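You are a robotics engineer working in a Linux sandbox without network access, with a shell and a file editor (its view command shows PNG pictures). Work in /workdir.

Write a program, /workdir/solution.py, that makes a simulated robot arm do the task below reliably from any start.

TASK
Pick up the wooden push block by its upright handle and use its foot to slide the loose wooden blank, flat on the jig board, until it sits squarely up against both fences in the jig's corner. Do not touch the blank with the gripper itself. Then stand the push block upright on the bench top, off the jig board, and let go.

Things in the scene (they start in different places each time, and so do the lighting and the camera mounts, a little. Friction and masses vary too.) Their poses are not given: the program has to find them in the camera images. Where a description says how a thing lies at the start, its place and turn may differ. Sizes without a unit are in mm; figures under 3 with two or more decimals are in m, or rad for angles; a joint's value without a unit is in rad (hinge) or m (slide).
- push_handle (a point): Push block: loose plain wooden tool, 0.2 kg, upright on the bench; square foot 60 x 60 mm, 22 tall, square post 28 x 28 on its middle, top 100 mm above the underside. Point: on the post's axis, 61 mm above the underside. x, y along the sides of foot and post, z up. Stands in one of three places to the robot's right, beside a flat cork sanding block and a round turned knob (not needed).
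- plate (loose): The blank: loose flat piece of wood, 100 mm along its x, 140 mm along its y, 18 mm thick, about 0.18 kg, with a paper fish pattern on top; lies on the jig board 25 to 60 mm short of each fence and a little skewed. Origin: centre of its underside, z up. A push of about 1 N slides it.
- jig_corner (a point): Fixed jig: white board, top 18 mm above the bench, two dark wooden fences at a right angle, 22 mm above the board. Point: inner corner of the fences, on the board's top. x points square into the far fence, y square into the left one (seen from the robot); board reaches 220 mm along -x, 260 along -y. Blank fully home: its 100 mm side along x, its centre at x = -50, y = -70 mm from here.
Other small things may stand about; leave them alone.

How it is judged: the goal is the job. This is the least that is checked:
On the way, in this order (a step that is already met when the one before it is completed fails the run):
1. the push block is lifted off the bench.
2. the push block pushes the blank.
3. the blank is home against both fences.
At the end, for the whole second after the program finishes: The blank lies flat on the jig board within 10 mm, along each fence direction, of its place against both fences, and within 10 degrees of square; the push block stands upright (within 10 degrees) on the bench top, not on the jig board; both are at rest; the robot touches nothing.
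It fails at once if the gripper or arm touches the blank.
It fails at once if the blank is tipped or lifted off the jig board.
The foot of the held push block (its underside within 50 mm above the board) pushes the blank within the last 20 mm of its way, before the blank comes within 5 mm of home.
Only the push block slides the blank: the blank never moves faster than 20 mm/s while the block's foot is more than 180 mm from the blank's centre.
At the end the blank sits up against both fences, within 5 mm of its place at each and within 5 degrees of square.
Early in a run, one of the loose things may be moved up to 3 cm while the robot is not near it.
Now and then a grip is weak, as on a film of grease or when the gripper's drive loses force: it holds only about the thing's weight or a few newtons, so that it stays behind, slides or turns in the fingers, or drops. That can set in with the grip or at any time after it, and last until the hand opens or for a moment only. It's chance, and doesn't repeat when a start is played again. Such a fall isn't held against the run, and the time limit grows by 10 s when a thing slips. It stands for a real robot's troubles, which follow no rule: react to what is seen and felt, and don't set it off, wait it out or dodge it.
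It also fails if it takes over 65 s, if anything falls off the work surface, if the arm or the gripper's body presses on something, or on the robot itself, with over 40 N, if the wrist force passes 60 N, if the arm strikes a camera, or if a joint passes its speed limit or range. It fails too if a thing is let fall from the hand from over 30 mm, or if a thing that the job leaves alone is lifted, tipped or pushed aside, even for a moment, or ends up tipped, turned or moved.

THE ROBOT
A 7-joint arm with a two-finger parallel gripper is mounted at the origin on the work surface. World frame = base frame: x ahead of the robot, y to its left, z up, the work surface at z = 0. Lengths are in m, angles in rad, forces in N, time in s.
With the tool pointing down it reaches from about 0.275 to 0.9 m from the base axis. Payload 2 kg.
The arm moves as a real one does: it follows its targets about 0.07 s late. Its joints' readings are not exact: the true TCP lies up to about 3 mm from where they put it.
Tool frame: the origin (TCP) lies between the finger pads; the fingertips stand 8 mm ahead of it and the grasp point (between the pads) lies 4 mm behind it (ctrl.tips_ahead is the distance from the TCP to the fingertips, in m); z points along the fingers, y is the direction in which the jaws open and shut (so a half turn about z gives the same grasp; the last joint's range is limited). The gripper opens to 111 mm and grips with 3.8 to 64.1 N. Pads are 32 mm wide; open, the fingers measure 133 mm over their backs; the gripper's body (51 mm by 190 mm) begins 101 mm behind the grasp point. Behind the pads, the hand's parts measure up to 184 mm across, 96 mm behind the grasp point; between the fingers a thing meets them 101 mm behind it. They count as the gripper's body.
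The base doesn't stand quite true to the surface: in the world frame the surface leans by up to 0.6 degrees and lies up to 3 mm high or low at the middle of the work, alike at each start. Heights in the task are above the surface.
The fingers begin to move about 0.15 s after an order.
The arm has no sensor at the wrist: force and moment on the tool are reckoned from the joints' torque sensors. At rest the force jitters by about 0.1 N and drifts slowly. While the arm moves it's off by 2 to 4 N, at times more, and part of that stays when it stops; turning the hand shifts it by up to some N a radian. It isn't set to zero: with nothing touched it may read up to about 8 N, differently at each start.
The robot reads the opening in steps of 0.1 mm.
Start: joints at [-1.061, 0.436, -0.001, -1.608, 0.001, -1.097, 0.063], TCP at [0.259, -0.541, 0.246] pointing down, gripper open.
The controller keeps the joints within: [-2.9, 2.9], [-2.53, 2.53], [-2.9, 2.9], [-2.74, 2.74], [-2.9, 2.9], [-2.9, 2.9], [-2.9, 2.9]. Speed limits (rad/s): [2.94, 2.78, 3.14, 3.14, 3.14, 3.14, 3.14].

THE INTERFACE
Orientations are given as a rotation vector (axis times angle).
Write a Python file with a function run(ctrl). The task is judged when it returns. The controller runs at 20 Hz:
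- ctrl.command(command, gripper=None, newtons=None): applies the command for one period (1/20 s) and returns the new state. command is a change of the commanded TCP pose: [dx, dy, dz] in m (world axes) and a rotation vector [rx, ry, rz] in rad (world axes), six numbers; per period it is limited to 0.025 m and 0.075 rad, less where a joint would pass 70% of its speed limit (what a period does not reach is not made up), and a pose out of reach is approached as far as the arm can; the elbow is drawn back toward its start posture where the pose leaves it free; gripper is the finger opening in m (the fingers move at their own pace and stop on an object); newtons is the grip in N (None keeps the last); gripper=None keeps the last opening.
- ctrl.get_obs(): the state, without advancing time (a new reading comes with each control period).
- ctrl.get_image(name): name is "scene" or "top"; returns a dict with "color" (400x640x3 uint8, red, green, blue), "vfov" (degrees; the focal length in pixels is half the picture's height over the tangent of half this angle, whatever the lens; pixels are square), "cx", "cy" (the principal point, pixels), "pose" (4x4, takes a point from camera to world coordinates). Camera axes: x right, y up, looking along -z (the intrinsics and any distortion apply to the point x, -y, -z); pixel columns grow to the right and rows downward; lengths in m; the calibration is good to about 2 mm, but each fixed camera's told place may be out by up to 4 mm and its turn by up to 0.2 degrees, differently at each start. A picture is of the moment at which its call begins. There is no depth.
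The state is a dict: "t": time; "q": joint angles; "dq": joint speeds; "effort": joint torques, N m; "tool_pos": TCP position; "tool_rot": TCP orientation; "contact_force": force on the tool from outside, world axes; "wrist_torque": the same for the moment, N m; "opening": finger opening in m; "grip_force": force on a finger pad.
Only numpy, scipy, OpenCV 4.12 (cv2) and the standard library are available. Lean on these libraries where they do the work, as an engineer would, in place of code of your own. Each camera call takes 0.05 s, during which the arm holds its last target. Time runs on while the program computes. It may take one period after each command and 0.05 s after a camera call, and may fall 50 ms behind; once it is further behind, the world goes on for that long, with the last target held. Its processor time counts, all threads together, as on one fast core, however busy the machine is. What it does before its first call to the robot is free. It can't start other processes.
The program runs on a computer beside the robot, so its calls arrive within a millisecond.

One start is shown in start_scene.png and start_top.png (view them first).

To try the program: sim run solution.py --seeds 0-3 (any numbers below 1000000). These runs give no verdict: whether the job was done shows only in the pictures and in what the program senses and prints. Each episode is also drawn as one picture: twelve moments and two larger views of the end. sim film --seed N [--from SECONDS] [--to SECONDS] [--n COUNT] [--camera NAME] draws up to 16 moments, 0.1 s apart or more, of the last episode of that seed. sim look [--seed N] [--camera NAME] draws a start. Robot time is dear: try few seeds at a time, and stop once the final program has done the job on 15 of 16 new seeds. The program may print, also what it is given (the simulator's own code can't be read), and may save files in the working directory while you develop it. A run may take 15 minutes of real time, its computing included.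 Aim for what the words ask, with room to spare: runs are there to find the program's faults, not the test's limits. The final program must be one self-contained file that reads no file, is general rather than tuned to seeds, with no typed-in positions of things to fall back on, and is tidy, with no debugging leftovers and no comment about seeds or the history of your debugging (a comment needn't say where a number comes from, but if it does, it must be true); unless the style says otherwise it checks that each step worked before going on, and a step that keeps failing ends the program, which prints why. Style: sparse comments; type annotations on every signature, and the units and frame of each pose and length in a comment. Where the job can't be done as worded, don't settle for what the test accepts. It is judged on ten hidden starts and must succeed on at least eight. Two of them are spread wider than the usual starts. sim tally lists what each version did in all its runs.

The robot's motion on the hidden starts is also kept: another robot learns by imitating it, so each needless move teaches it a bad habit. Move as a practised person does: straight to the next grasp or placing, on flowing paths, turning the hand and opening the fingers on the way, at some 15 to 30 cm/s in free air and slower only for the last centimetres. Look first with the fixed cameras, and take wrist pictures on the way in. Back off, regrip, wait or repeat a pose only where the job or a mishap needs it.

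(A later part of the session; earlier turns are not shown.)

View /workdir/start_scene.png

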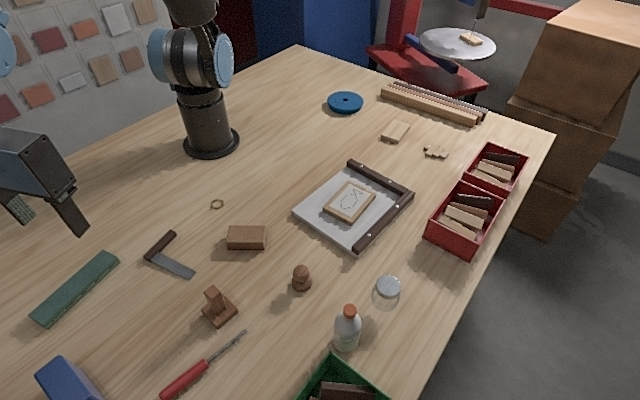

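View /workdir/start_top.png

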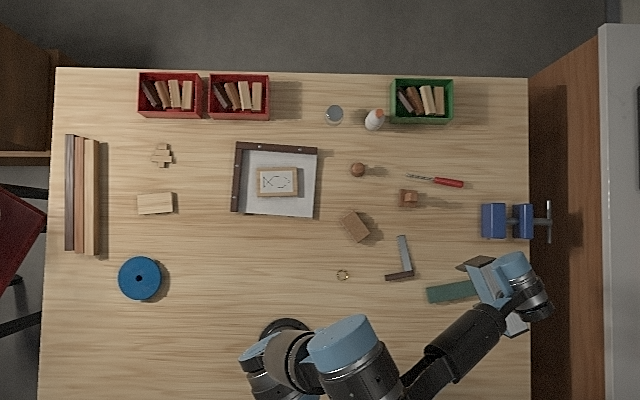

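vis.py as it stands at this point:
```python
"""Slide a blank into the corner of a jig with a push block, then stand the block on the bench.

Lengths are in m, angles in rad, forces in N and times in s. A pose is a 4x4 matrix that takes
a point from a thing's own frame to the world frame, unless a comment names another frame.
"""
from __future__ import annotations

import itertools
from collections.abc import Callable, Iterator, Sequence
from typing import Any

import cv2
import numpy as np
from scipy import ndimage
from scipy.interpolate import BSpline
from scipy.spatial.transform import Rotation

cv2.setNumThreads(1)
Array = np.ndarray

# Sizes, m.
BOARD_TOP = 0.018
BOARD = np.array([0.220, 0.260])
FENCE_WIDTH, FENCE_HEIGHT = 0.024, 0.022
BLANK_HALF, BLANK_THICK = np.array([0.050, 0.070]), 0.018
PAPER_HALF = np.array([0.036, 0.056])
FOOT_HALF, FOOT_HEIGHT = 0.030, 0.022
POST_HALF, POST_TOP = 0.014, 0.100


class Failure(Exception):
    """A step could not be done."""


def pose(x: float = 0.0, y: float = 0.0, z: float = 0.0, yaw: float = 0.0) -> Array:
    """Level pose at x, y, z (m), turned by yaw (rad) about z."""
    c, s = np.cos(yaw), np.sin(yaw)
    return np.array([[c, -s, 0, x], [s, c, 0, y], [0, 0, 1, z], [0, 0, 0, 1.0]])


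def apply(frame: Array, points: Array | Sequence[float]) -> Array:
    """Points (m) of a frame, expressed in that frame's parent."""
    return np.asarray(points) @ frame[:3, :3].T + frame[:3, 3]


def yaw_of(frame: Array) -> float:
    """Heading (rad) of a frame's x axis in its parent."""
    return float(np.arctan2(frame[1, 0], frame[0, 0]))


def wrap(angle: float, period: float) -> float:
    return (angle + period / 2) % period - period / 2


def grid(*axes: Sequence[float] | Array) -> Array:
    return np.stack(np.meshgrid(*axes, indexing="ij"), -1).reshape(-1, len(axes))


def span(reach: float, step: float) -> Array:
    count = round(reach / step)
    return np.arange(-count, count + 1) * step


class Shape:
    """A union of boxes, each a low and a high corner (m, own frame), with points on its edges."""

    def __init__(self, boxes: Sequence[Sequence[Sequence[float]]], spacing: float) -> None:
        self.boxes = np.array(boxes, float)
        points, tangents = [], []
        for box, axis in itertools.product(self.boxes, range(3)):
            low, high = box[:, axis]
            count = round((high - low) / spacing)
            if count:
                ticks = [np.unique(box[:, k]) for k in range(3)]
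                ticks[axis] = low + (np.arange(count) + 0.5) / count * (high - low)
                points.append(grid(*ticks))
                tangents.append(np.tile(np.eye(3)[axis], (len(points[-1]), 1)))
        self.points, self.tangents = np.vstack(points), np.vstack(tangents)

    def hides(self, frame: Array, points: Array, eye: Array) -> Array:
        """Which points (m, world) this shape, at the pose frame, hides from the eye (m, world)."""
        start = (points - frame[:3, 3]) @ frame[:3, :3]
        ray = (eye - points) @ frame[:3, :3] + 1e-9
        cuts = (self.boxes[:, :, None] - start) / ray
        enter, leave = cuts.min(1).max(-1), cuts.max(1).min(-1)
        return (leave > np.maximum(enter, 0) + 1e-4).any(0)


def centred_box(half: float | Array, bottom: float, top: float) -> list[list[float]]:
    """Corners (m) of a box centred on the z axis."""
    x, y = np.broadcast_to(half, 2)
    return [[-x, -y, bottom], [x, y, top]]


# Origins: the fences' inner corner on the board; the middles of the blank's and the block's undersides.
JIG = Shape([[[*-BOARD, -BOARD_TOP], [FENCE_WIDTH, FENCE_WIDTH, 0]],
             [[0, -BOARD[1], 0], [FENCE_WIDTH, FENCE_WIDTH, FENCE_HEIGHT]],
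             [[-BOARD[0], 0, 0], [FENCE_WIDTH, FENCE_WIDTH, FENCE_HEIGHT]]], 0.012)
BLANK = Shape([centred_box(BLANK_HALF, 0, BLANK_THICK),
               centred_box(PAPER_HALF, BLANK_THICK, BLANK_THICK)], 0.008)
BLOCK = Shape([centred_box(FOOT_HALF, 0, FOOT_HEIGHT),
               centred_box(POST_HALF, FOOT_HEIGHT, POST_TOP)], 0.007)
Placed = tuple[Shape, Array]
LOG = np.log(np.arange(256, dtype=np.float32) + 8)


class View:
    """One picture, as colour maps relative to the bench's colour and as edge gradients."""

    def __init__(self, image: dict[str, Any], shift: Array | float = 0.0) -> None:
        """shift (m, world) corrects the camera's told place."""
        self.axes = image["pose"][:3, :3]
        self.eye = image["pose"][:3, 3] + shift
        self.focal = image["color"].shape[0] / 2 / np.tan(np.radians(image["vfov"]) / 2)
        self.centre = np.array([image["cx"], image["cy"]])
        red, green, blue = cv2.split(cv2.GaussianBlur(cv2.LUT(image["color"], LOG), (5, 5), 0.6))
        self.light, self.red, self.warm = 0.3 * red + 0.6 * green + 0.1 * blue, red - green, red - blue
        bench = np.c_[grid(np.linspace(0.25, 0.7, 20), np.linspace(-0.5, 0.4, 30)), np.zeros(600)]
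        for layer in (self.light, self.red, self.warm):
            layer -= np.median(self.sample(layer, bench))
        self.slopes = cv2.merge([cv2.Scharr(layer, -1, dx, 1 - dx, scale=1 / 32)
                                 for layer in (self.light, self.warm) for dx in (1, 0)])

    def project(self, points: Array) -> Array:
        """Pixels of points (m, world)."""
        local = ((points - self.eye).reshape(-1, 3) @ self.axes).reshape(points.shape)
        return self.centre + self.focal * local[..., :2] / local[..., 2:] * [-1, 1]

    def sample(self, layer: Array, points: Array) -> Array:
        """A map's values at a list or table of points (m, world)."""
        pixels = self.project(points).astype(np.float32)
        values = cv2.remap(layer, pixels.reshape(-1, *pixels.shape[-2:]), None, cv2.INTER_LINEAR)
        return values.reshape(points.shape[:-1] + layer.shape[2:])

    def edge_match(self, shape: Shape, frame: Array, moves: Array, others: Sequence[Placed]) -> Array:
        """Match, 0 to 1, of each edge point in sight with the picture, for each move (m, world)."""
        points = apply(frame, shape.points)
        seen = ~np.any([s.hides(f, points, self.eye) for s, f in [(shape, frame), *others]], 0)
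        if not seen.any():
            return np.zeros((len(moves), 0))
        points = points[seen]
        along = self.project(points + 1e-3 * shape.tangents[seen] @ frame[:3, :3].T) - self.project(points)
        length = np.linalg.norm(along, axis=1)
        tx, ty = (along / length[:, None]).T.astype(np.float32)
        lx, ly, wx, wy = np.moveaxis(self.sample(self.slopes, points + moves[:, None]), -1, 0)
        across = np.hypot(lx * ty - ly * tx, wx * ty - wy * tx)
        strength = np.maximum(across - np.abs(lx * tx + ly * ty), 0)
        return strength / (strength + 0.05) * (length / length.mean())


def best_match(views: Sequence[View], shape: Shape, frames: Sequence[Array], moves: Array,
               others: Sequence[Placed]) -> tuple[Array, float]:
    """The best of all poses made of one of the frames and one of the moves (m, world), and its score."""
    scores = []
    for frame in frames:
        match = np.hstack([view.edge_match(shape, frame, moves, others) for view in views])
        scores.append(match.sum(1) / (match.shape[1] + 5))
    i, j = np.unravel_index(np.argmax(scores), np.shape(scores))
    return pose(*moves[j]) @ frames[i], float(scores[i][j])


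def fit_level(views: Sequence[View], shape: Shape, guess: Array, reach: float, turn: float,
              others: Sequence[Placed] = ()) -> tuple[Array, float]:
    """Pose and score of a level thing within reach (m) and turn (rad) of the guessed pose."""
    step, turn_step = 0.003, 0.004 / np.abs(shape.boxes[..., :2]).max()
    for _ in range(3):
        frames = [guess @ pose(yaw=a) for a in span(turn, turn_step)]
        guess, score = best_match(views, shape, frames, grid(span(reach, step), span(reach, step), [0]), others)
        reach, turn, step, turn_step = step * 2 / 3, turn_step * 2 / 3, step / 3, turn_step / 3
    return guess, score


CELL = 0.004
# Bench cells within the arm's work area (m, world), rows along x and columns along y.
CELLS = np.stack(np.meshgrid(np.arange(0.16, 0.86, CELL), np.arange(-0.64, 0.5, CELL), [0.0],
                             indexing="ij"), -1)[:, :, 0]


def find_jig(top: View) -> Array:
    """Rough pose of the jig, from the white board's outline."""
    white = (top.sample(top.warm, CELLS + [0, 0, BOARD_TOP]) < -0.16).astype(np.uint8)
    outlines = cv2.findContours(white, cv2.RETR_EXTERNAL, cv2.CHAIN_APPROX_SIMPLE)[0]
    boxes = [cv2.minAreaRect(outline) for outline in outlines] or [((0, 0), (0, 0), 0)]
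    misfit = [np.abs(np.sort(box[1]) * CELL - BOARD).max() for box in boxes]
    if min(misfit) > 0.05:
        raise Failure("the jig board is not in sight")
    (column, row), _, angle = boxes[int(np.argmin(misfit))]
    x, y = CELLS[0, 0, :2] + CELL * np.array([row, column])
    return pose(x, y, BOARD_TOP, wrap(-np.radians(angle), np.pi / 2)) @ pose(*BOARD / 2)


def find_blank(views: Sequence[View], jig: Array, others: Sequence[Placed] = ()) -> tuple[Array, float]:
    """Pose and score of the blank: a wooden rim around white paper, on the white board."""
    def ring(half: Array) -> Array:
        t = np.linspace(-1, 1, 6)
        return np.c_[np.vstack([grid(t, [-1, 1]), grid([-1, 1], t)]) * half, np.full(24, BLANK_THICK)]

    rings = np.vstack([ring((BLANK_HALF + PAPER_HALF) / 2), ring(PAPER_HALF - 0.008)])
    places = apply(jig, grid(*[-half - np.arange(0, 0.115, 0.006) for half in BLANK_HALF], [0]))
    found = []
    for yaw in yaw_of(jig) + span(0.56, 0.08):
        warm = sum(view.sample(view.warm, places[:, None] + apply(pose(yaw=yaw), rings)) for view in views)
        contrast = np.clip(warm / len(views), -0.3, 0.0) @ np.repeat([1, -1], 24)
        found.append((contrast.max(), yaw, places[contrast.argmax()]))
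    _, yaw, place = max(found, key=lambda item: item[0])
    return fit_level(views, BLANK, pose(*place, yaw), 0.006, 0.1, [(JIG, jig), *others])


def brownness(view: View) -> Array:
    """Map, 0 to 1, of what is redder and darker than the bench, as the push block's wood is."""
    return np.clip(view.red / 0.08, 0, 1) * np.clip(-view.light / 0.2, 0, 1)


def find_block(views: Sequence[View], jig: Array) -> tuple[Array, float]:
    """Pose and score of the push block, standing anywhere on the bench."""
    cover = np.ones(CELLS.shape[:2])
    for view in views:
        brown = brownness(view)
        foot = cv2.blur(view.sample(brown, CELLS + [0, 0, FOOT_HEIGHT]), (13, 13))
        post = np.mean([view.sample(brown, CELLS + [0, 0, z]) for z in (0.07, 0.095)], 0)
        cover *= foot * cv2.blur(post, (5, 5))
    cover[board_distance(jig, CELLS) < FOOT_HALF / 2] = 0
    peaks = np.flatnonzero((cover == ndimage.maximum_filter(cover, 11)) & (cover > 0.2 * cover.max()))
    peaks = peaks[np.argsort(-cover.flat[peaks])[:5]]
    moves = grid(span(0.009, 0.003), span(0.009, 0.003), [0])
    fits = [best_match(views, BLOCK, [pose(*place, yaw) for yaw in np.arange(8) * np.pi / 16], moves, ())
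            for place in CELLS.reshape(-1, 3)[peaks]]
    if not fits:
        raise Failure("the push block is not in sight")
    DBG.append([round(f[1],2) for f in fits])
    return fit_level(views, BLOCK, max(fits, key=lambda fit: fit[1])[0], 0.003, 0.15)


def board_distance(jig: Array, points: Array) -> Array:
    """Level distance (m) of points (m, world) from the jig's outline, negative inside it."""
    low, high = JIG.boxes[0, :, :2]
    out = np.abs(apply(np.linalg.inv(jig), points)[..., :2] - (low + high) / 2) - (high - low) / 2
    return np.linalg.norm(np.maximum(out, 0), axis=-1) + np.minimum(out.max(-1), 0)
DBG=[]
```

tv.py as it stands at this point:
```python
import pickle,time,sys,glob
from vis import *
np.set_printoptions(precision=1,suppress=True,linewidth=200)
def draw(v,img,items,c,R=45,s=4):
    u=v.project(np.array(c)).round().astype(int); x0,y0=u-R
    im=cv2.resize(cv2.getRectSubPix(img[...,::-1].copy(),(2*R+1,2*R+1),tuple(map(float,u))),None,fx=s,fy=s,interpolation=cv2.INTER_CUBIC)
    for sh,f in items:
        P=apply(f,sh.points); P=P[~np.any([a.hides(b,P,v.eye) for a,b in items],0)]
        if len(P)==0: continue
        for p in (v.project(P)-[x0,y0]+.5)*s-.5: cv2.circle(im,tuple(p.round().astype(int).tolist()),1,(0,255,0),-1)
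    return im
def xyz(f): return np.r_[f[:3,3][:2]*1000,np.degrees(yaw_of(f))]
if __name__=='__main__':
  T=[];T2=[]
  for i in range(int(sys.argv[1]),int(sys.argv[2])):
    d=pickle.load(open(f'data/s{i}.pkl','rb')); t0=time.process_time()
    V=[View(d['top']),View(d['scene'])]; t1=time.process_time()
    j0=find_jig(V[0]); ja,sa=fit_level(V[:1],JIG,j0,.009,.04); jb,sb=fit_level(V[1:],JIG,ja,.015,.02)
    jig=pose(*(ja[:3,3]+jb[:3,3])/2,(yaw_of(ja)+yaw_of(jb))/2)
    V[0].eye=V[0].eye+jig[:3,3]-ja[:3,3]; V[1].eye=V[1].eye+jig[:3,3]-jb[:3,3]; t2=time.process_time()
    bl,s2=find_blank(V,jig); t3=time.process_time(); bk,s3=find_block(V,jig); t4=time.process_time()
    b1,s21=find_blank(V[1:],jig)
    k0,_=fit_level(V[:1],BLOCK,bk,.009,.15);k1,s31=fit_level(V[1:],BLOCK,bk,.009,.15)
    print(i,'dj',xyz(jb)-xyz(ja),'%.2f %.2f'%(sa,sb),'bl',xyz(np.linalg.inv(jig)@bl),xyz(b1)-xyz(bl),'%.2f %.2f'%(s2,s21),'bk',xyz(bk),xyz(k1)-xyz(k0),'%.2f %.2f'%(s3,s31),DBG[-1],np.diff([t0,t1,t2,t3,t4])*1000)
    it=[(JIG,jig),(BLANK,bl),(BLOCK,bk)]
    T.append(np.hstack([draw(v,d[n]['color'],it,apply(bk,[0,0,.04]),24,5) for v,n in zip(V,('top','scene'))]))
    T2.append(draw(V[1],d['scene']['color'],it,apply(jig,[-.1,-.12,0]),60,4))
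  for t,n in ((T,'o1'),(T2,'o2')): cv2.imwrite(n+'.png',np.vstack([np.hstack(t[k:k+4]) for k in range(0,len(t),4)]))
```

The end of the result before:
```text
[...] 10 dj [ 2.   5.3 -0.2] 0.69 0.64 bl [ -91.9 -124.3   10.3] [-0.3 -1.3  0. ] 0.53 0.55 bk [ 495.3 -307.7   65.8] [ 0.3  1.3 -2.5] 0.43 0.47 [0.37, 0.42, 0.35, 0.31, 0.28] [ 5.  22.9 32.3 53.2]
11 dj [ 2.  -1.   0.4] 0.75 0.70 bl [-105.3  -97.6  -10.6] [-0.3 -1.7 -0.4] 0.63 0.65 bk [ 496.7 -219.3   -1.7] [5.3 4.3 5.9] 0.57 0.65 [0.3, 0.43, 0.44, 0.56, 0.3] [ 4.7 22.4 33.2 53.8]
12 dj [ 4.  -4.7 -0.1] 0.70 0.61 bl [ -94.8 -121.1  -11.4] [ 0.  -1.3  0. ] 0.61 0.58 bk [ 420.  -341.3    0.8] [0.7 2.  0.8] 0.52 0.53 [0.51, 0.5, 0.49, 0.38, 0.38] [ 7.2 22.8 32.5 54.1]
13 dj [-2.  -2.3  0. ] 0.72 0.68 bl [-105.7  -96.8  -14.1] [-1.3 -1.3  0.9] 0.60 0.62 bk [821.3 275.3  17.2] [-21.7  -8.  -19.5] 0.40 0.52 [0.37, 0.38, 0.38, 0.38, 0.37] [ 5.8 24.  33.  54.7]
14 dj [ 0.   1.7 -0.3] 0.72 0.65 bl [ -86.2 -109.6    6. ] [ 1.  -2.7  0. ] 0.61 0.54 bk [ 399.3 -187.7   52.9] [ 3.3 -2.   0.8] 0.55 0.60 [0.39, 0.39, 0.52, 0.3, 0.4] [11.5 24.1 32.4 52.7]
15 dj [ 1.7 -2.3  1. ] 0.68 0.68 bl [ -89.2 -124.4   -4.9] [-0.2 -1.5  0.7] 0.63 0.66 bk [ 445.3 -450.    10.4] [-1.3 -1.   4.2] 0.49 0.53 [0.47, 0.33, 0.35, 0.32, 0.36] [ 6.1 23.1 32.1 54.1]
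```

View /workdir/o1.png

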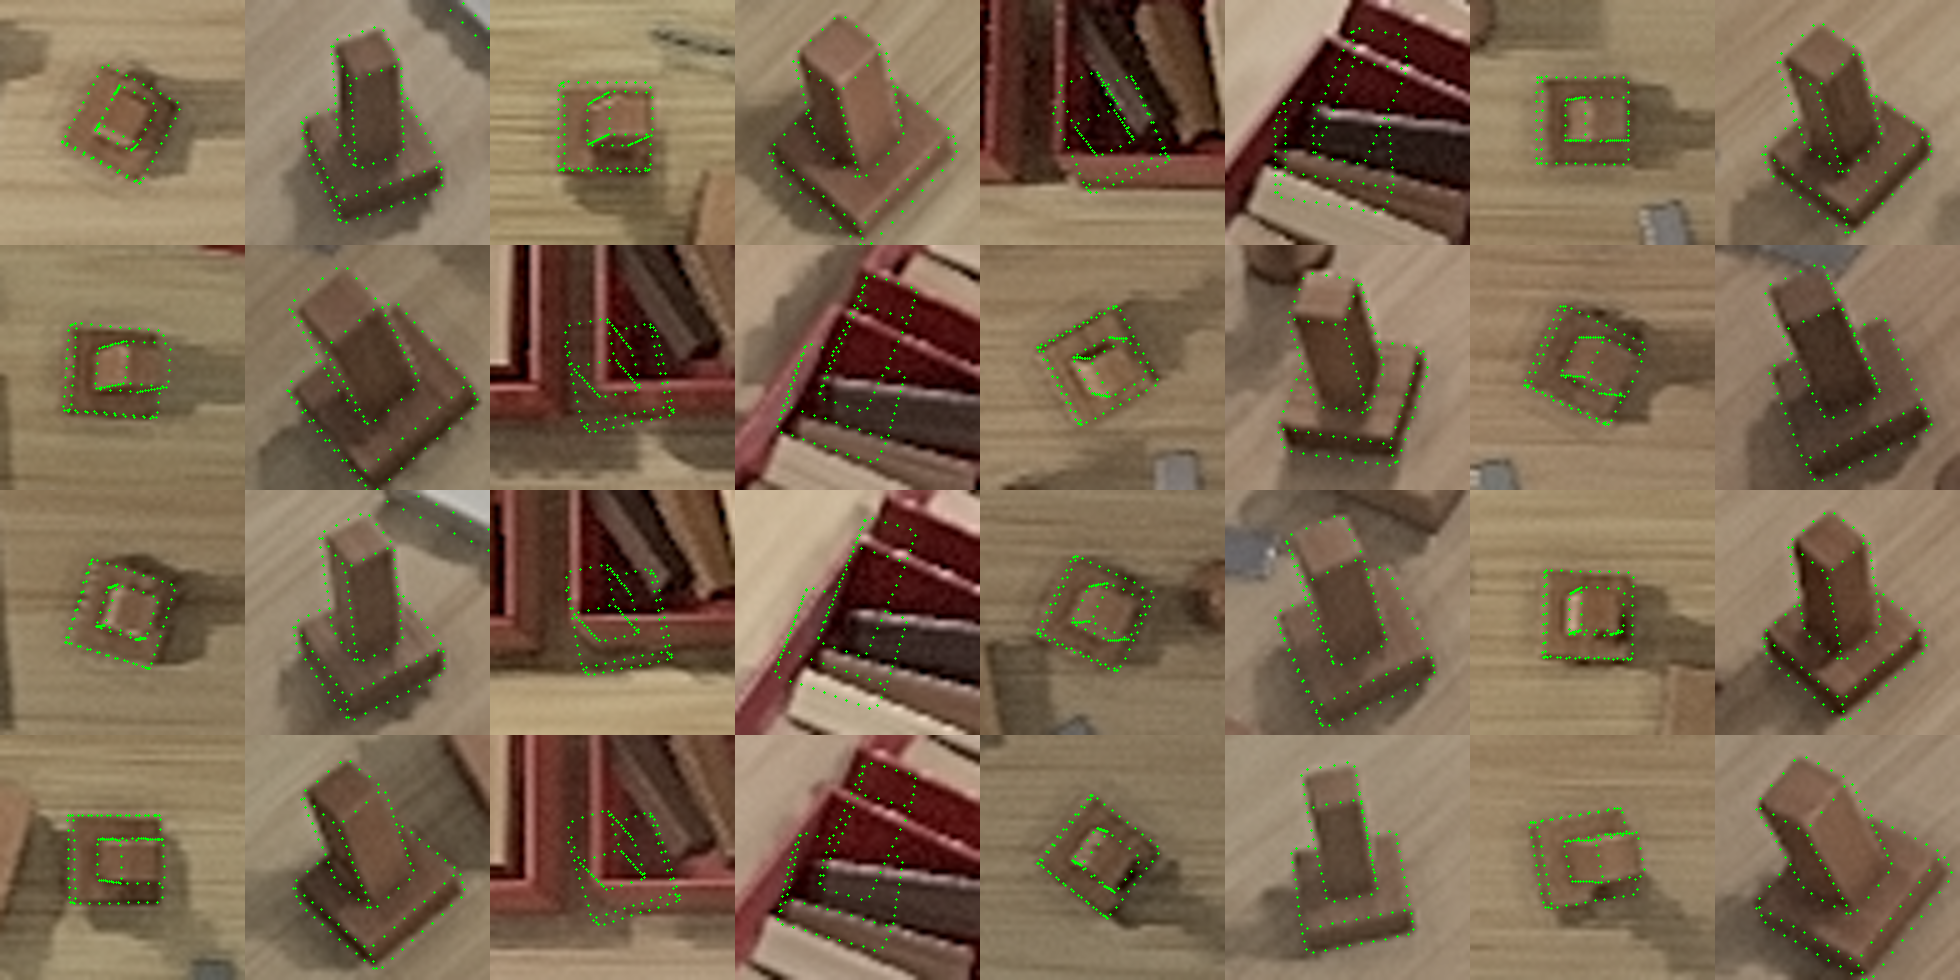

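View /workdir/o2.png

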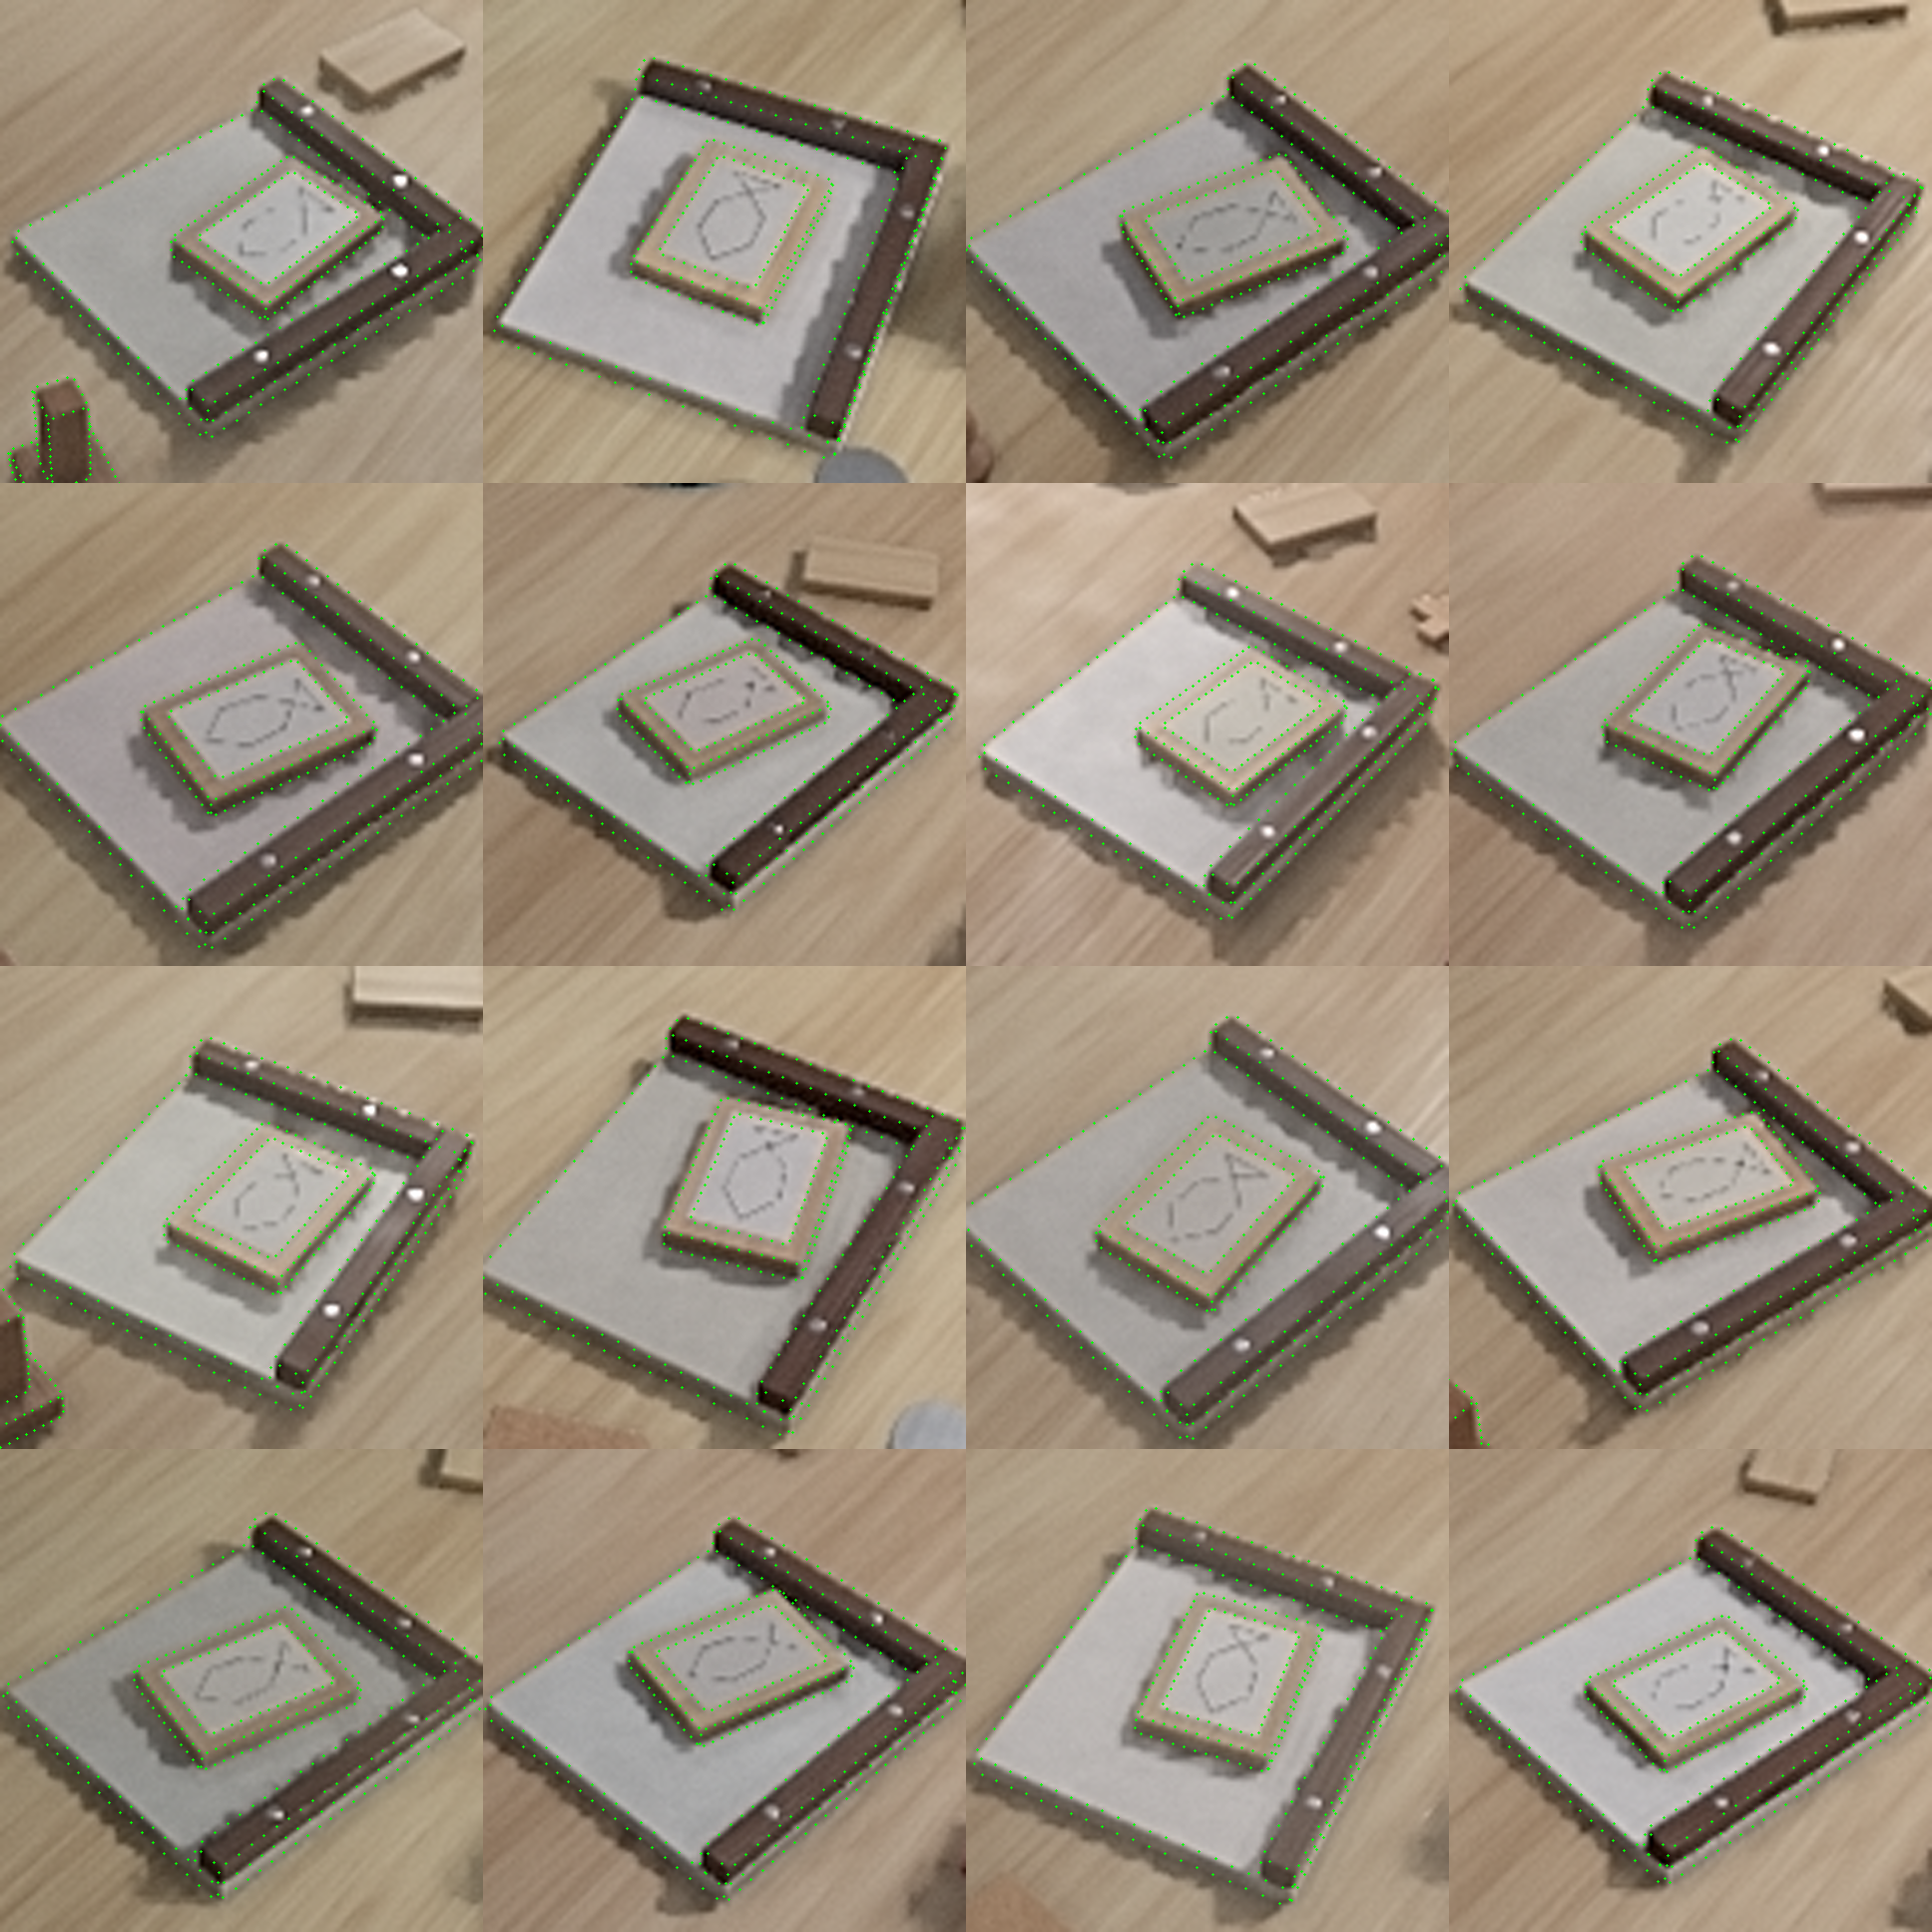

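```bash
cd /workdir; python3 - <<'E'
s=open('vis.py').read()
a=s.index('def brownness'); b=s.index('def board_distance')
s=s[:a]+'''def silhouette_match(view: View, block: Array) -> float:
    """How much browner the picture is within the block's outline at this pose than around it."""
    corners = view.project(np.array([apply(block, grid(*box.T)) for box in BLOCK.boxes]))
    origin = np.floor(corners.min((0, 1))) - 6
    size = tuple(int(n) for n in corners.max((0, 1)) - origin + 7)
    inside = np.zeros(size[::-1], np.uint8)
    for box in corners:
        cv2.fillConvexPoly(inside, cv2.convexHull(np.int32((box - origin) * 16)), 1, shift=4)
    around = cv2.dilate(inside, np.ones((7, 7))) - inside
    brown = cv2.getRectSubPix(view.brown, size, tuple(origin + (np.array(size) - 1) / 2))
    return cv2.mean(brown, inside)[0] - cv2.mean(brown, around)[0]


def find_block(views: Sequence[View], jig: Array) -> tuple[Array, float]:
    """Pose and score of the push block, standing anywhere on the bench."""
    cover = np.ones(CELLS.shape[:2])
    for view in views:
        foot = cv2.blur(view.sample(view.brown, CELLS + [0, 0, FOOT_HEIGHT]), (13, 13))
        post = np.mean([view.sample(view.brown, CELLS + [0, 0, z]) for z in (0.07, 0.095)], 0)
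        cover *= foot * cv2.blur(post, (5, 5))
    cover[board_distance(jig, CELLS) < FOOT_HALF / 2] = 0
    peaks = np.flatnonzero((cover == ndimage.maximum_filter(cover, 9)) & (cover > 0.1 * cover.max()))
    peaks = peaks[np.argsort(-cover.flat[peaks])[:5]]
    moves = grid(span(0.012, 0.003), span(0.012, 0.003), [0])
    found = []
    for place in CELLS.reshape(-1, 3)[peaks]:
        block, score = best_match(views, BLOCK, [pose(*place, yaw) for yaw in np.arange(8) * np.pi / 16], moves, ())
        found.append((score * np.mean([silhouette_match(view, block) for view in views]), block))
    if not found:
        raise Failure("the push block is not in sight")
    DBG.append([round(float(f[0]),2) for f in found])
    return fit_level(views, BLOCK, max(found, key=lambda item: item[0])[1], 0.003, 0.15)


'''+s[b:]
s=s.replace('''        self.slopes = cv2''','''        # The push block's wood is redder and darker than the bench, but less red than paint.
        self.brown = (np.clip(np.minimum(self.red - 0.02, 0.5 - self.red) / 0.06, 0, 1)
                      * np.clip(-self.light / 0.15, 0, 1))
        self.slopes = cv2''')
s=s.replace("np.clip(warm / len(views), -0.3, 0.0) @ np.repeat([1, -1], 24)","np.minimum(warm / len(views), 0.1) @ np.repeat([2, -1, -1], 24)")
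s=s.replace("ring(PAPER_HALF - 0.008)])","ring(PAPER_HALF - 0.008), ring(BLANK_HALF + 0.012)])")
open('vis.py','w').write(s)
E
export OMP_NUM_THREADS=1; python3 tv.py 0 16
cat > tm.py <<'E'
from tv import *
T=[]
for i in (1,4,6,10,12,13):
    d=pickle.load(open(f'data/s{i}.pkl','rb')); V=[View(d['top']),View(d['scene'])]
    r=[]
    for v,n in zip(V,('top','scene')):
        C=CELLS[::-1,::-1]+[0,0,.02]
        im=v.sample(d[n]['color'],C)[...,::-1].copy()
        m=np.dstack([v.sample(v.warm,C)<-.13, np.abs(v.sample(v.light,C))>.2,v.sample(v.brown,C)>.6]).astype(np.uint8)*255
        r+=[im,m]
    T.append(np.hstack(r))
cv2.imwrite('o3.png',cv2.resize(np.vstack(T),None,fx=1.7,fy=1.7))
E
python3 tm.py
```

View /workdir/o3.png

```text
0 dj [-8.3  1.  -0.3] 0.79 0.67 bl [-83.6 -97.8   6.8] [ 1.4 -1.6  0.4] 0.66 0.65 bk [ 534.  -136.7   61.3] [ 1.3 -0.7  0.8] 0.53 0.57 [0.41, 0.12, 0.16, 0.06, -0.01] [12.  21.7 39.6 62.6]
1 dj [  2.7 -10.3   0. ] 0.74 0.74 bl [ -96.8 -114.2   -2.9] [ 0.7 -1.2  0.4] 0.58 0.57 bk [ 569.  -346.3   -1.7] [4.3 1.3 1.7] 0.49 0.53 [0.06, 0.3, 0.31, 0.17, 0.08] [11.5 21.8 40.  61.8]
2 dj [-6.3  5.3  0. ] 0.75 0.70 bl [ -90.3 -103.5  -12.4] [ 1.  -3.1  0.1] 0.57 0.61 bk [ 500.7 -369.7   63.3] [-1.3  0.   1.7] 0.55 0.62 [0.12, 0.15, 0.31, 0.17, 0.05] [10.6 20.1 37.4 60.8]
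3 dj [-1.3 -0.7  0.5] 0.77 0.73 bl [-106.2 -113.9   -9.5] [-0.1 -1.3  0. ] 0.60 0.60 bk [ 476.7 -311.7    0.8] [ 2.3  5.7 -2.5] 0.53 0.56 [0.38, 0.16, 0.14, 0.06, 0.02] [ 8.4 21.1 38.  60.7]
4 dj [-3.   3.7  0.7] 0.74 0.67 bl [ -88.7 -116.5   -8.8] [ 1.2 -0.6  0. ] 0.65 0.66 bk [ 509.3 -435.7   -4.2] [ 5.3 -2.   0. ] 0.54 0.59 [0.42, 0.16, 0.15, -0.01, -0.02] [ 8.1 20.2 38.2 61. ]
5 dj [ 1.3 -4.7  0.1] 0.80 0.69 bl [-105.9 -116.2  -13. ] [-1.  -0.3  0.2] 0.64 0.62 bk [ 458.  -302.    68.3] [ 3.   2.  -2.5] 0.52 0.57 [0.34, 0.09, 0.14, 0.08, 0.06] [ 8.4 21.4 39.  62.6]
6 dj [2.  3.7 0.6] 0.67 0.65 bl [ -76.4 -106.1   -5.1] [ 0.6 -3.7  0.5] 0.54 0.52 bk [ 440.  -289.    28.7] [-2.7  0.7 -0.8] 0.53 0.63 [0.37, 0.07, 0.08, 0.0, 0.13] [ 4.8 21.5 39.  62.4]
7 dj [ 0.3  2.7 -0.1] 0.79 0.68 bl [-99.8 -99.2   8.8] [  1.  -15.4  -0.7] 0.67 0.56 bk [ 412.7 -373.3   65.8] [-0.3  0.   0.8] 0.53 0.63 [0.34, 0.14, -0.02, -0.02, -0.02] [ 5.  21.6 39.5 62.6]
8 dj [ 6.  -6.3  0. ] 0.78 0.61 bl [ -79.8 -114.3   -3.1] [ 0.8 -0.9  0.7] 0.56 0.56 bk [ 487.  -165.    73.7] [ 4.7  8.  -2.5] 0.46 0.51 [0.28, 0.08, 0.14, 0.06, 0.01] [ 4.8 21.2 40.7 65.2]
9 dj [-5.3 -0.7 -0.3] 0.74 0.70 bl [-84.4 -95.9  11.9] [-1.7  1.  -0.4] 0.65 0.62 bk [ 466.3 -332.7   52. ] [0.3 2.3 0.8] 0.55 0.60 [0.34, 0.1, 0.16, 0.01, 0.02] [ 6.4 20.3 38.1 62.3]
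10 dj [ 2.   5.3 -0.2] 0.69 0.64 bl [ -91.9 -124.3   10.3] [-0.2 -3.9  0.7] 0.53 0.53 bk [ 495.3 -307.7   65.8] [ 0.3  1.3 -2.5] 0.43 0.47 [0.24, 0.15, 0.04, 0.08, 0.11] [ 8.8 21.5 39.1 62.5]
11 dj [ 2.  -1.   0.4] 0.75 0.70 bl [-105.3  -97.6  -10.6] [-0.3 -1.6 -0.2] 0.63 0.65 bk [ 496.7 -219.3   -1.7] [5.3 4.3 5.9] 0.57 0.65 [0.12, 0.33, 0.16, 0.08, 0.07] [ 4.7 20.5 38.8 61.8]
12 dj [ 4.  -4.7 -0.1] 0.70 0.61 bl [ -94.8 -121.1  -11.4] [ 0.  -1.3  0. ] 0.61 0.58 bk [ 420.  -341.3    0.8] [0.7 2.  0.8] 0.52 0.53 [0.36, 0.35, 0.33, 0.1, 0.18] [ 4.8 20.5 38.7 61.5]
13 dj [-2.  -2.3  0. ] 0.72 0.68 bl [-105.7  -96.8  -14.1] [-1.4 -1.3  0.6] 0.60 0.62 bk [ 631.3 -296.3   17.2] [ 1.  -1.7  0.8] 0.48 0.53 [0.32, 0.14, 0.11, 0.04, 0.07] [ 5.4 20.7 37.5 60.4]
14 dj [ 0.   1.7 -0.3] 0.72 0.65 bl [ -86.2 -109.6    6. ] [ 0.8 -2.6  0. ] 0.61 0.54 bk [ 399.3 -187.7   52.9] [ 3.3 -2.   0.8] 0.55 0.60 [0.42, 0.03, 0.08, 0.07, 0.05] [ 4.6 20.5 37.5 60. ]
15 dj [ 1.7 -2.3  1. ] 0.68 0.68 bl [ -89.1 -124.2   -4.6] [ 0.3 -3.5  1.1] 0.63 0.65 bk [ 445.3 -450.    10.4] [-1.3 -1.   4.2] 0.49 0.53 [0.37, 0.09, 0.06, 0.04, 0.15] [ 7.6 20.4 37.9 60.5]
```

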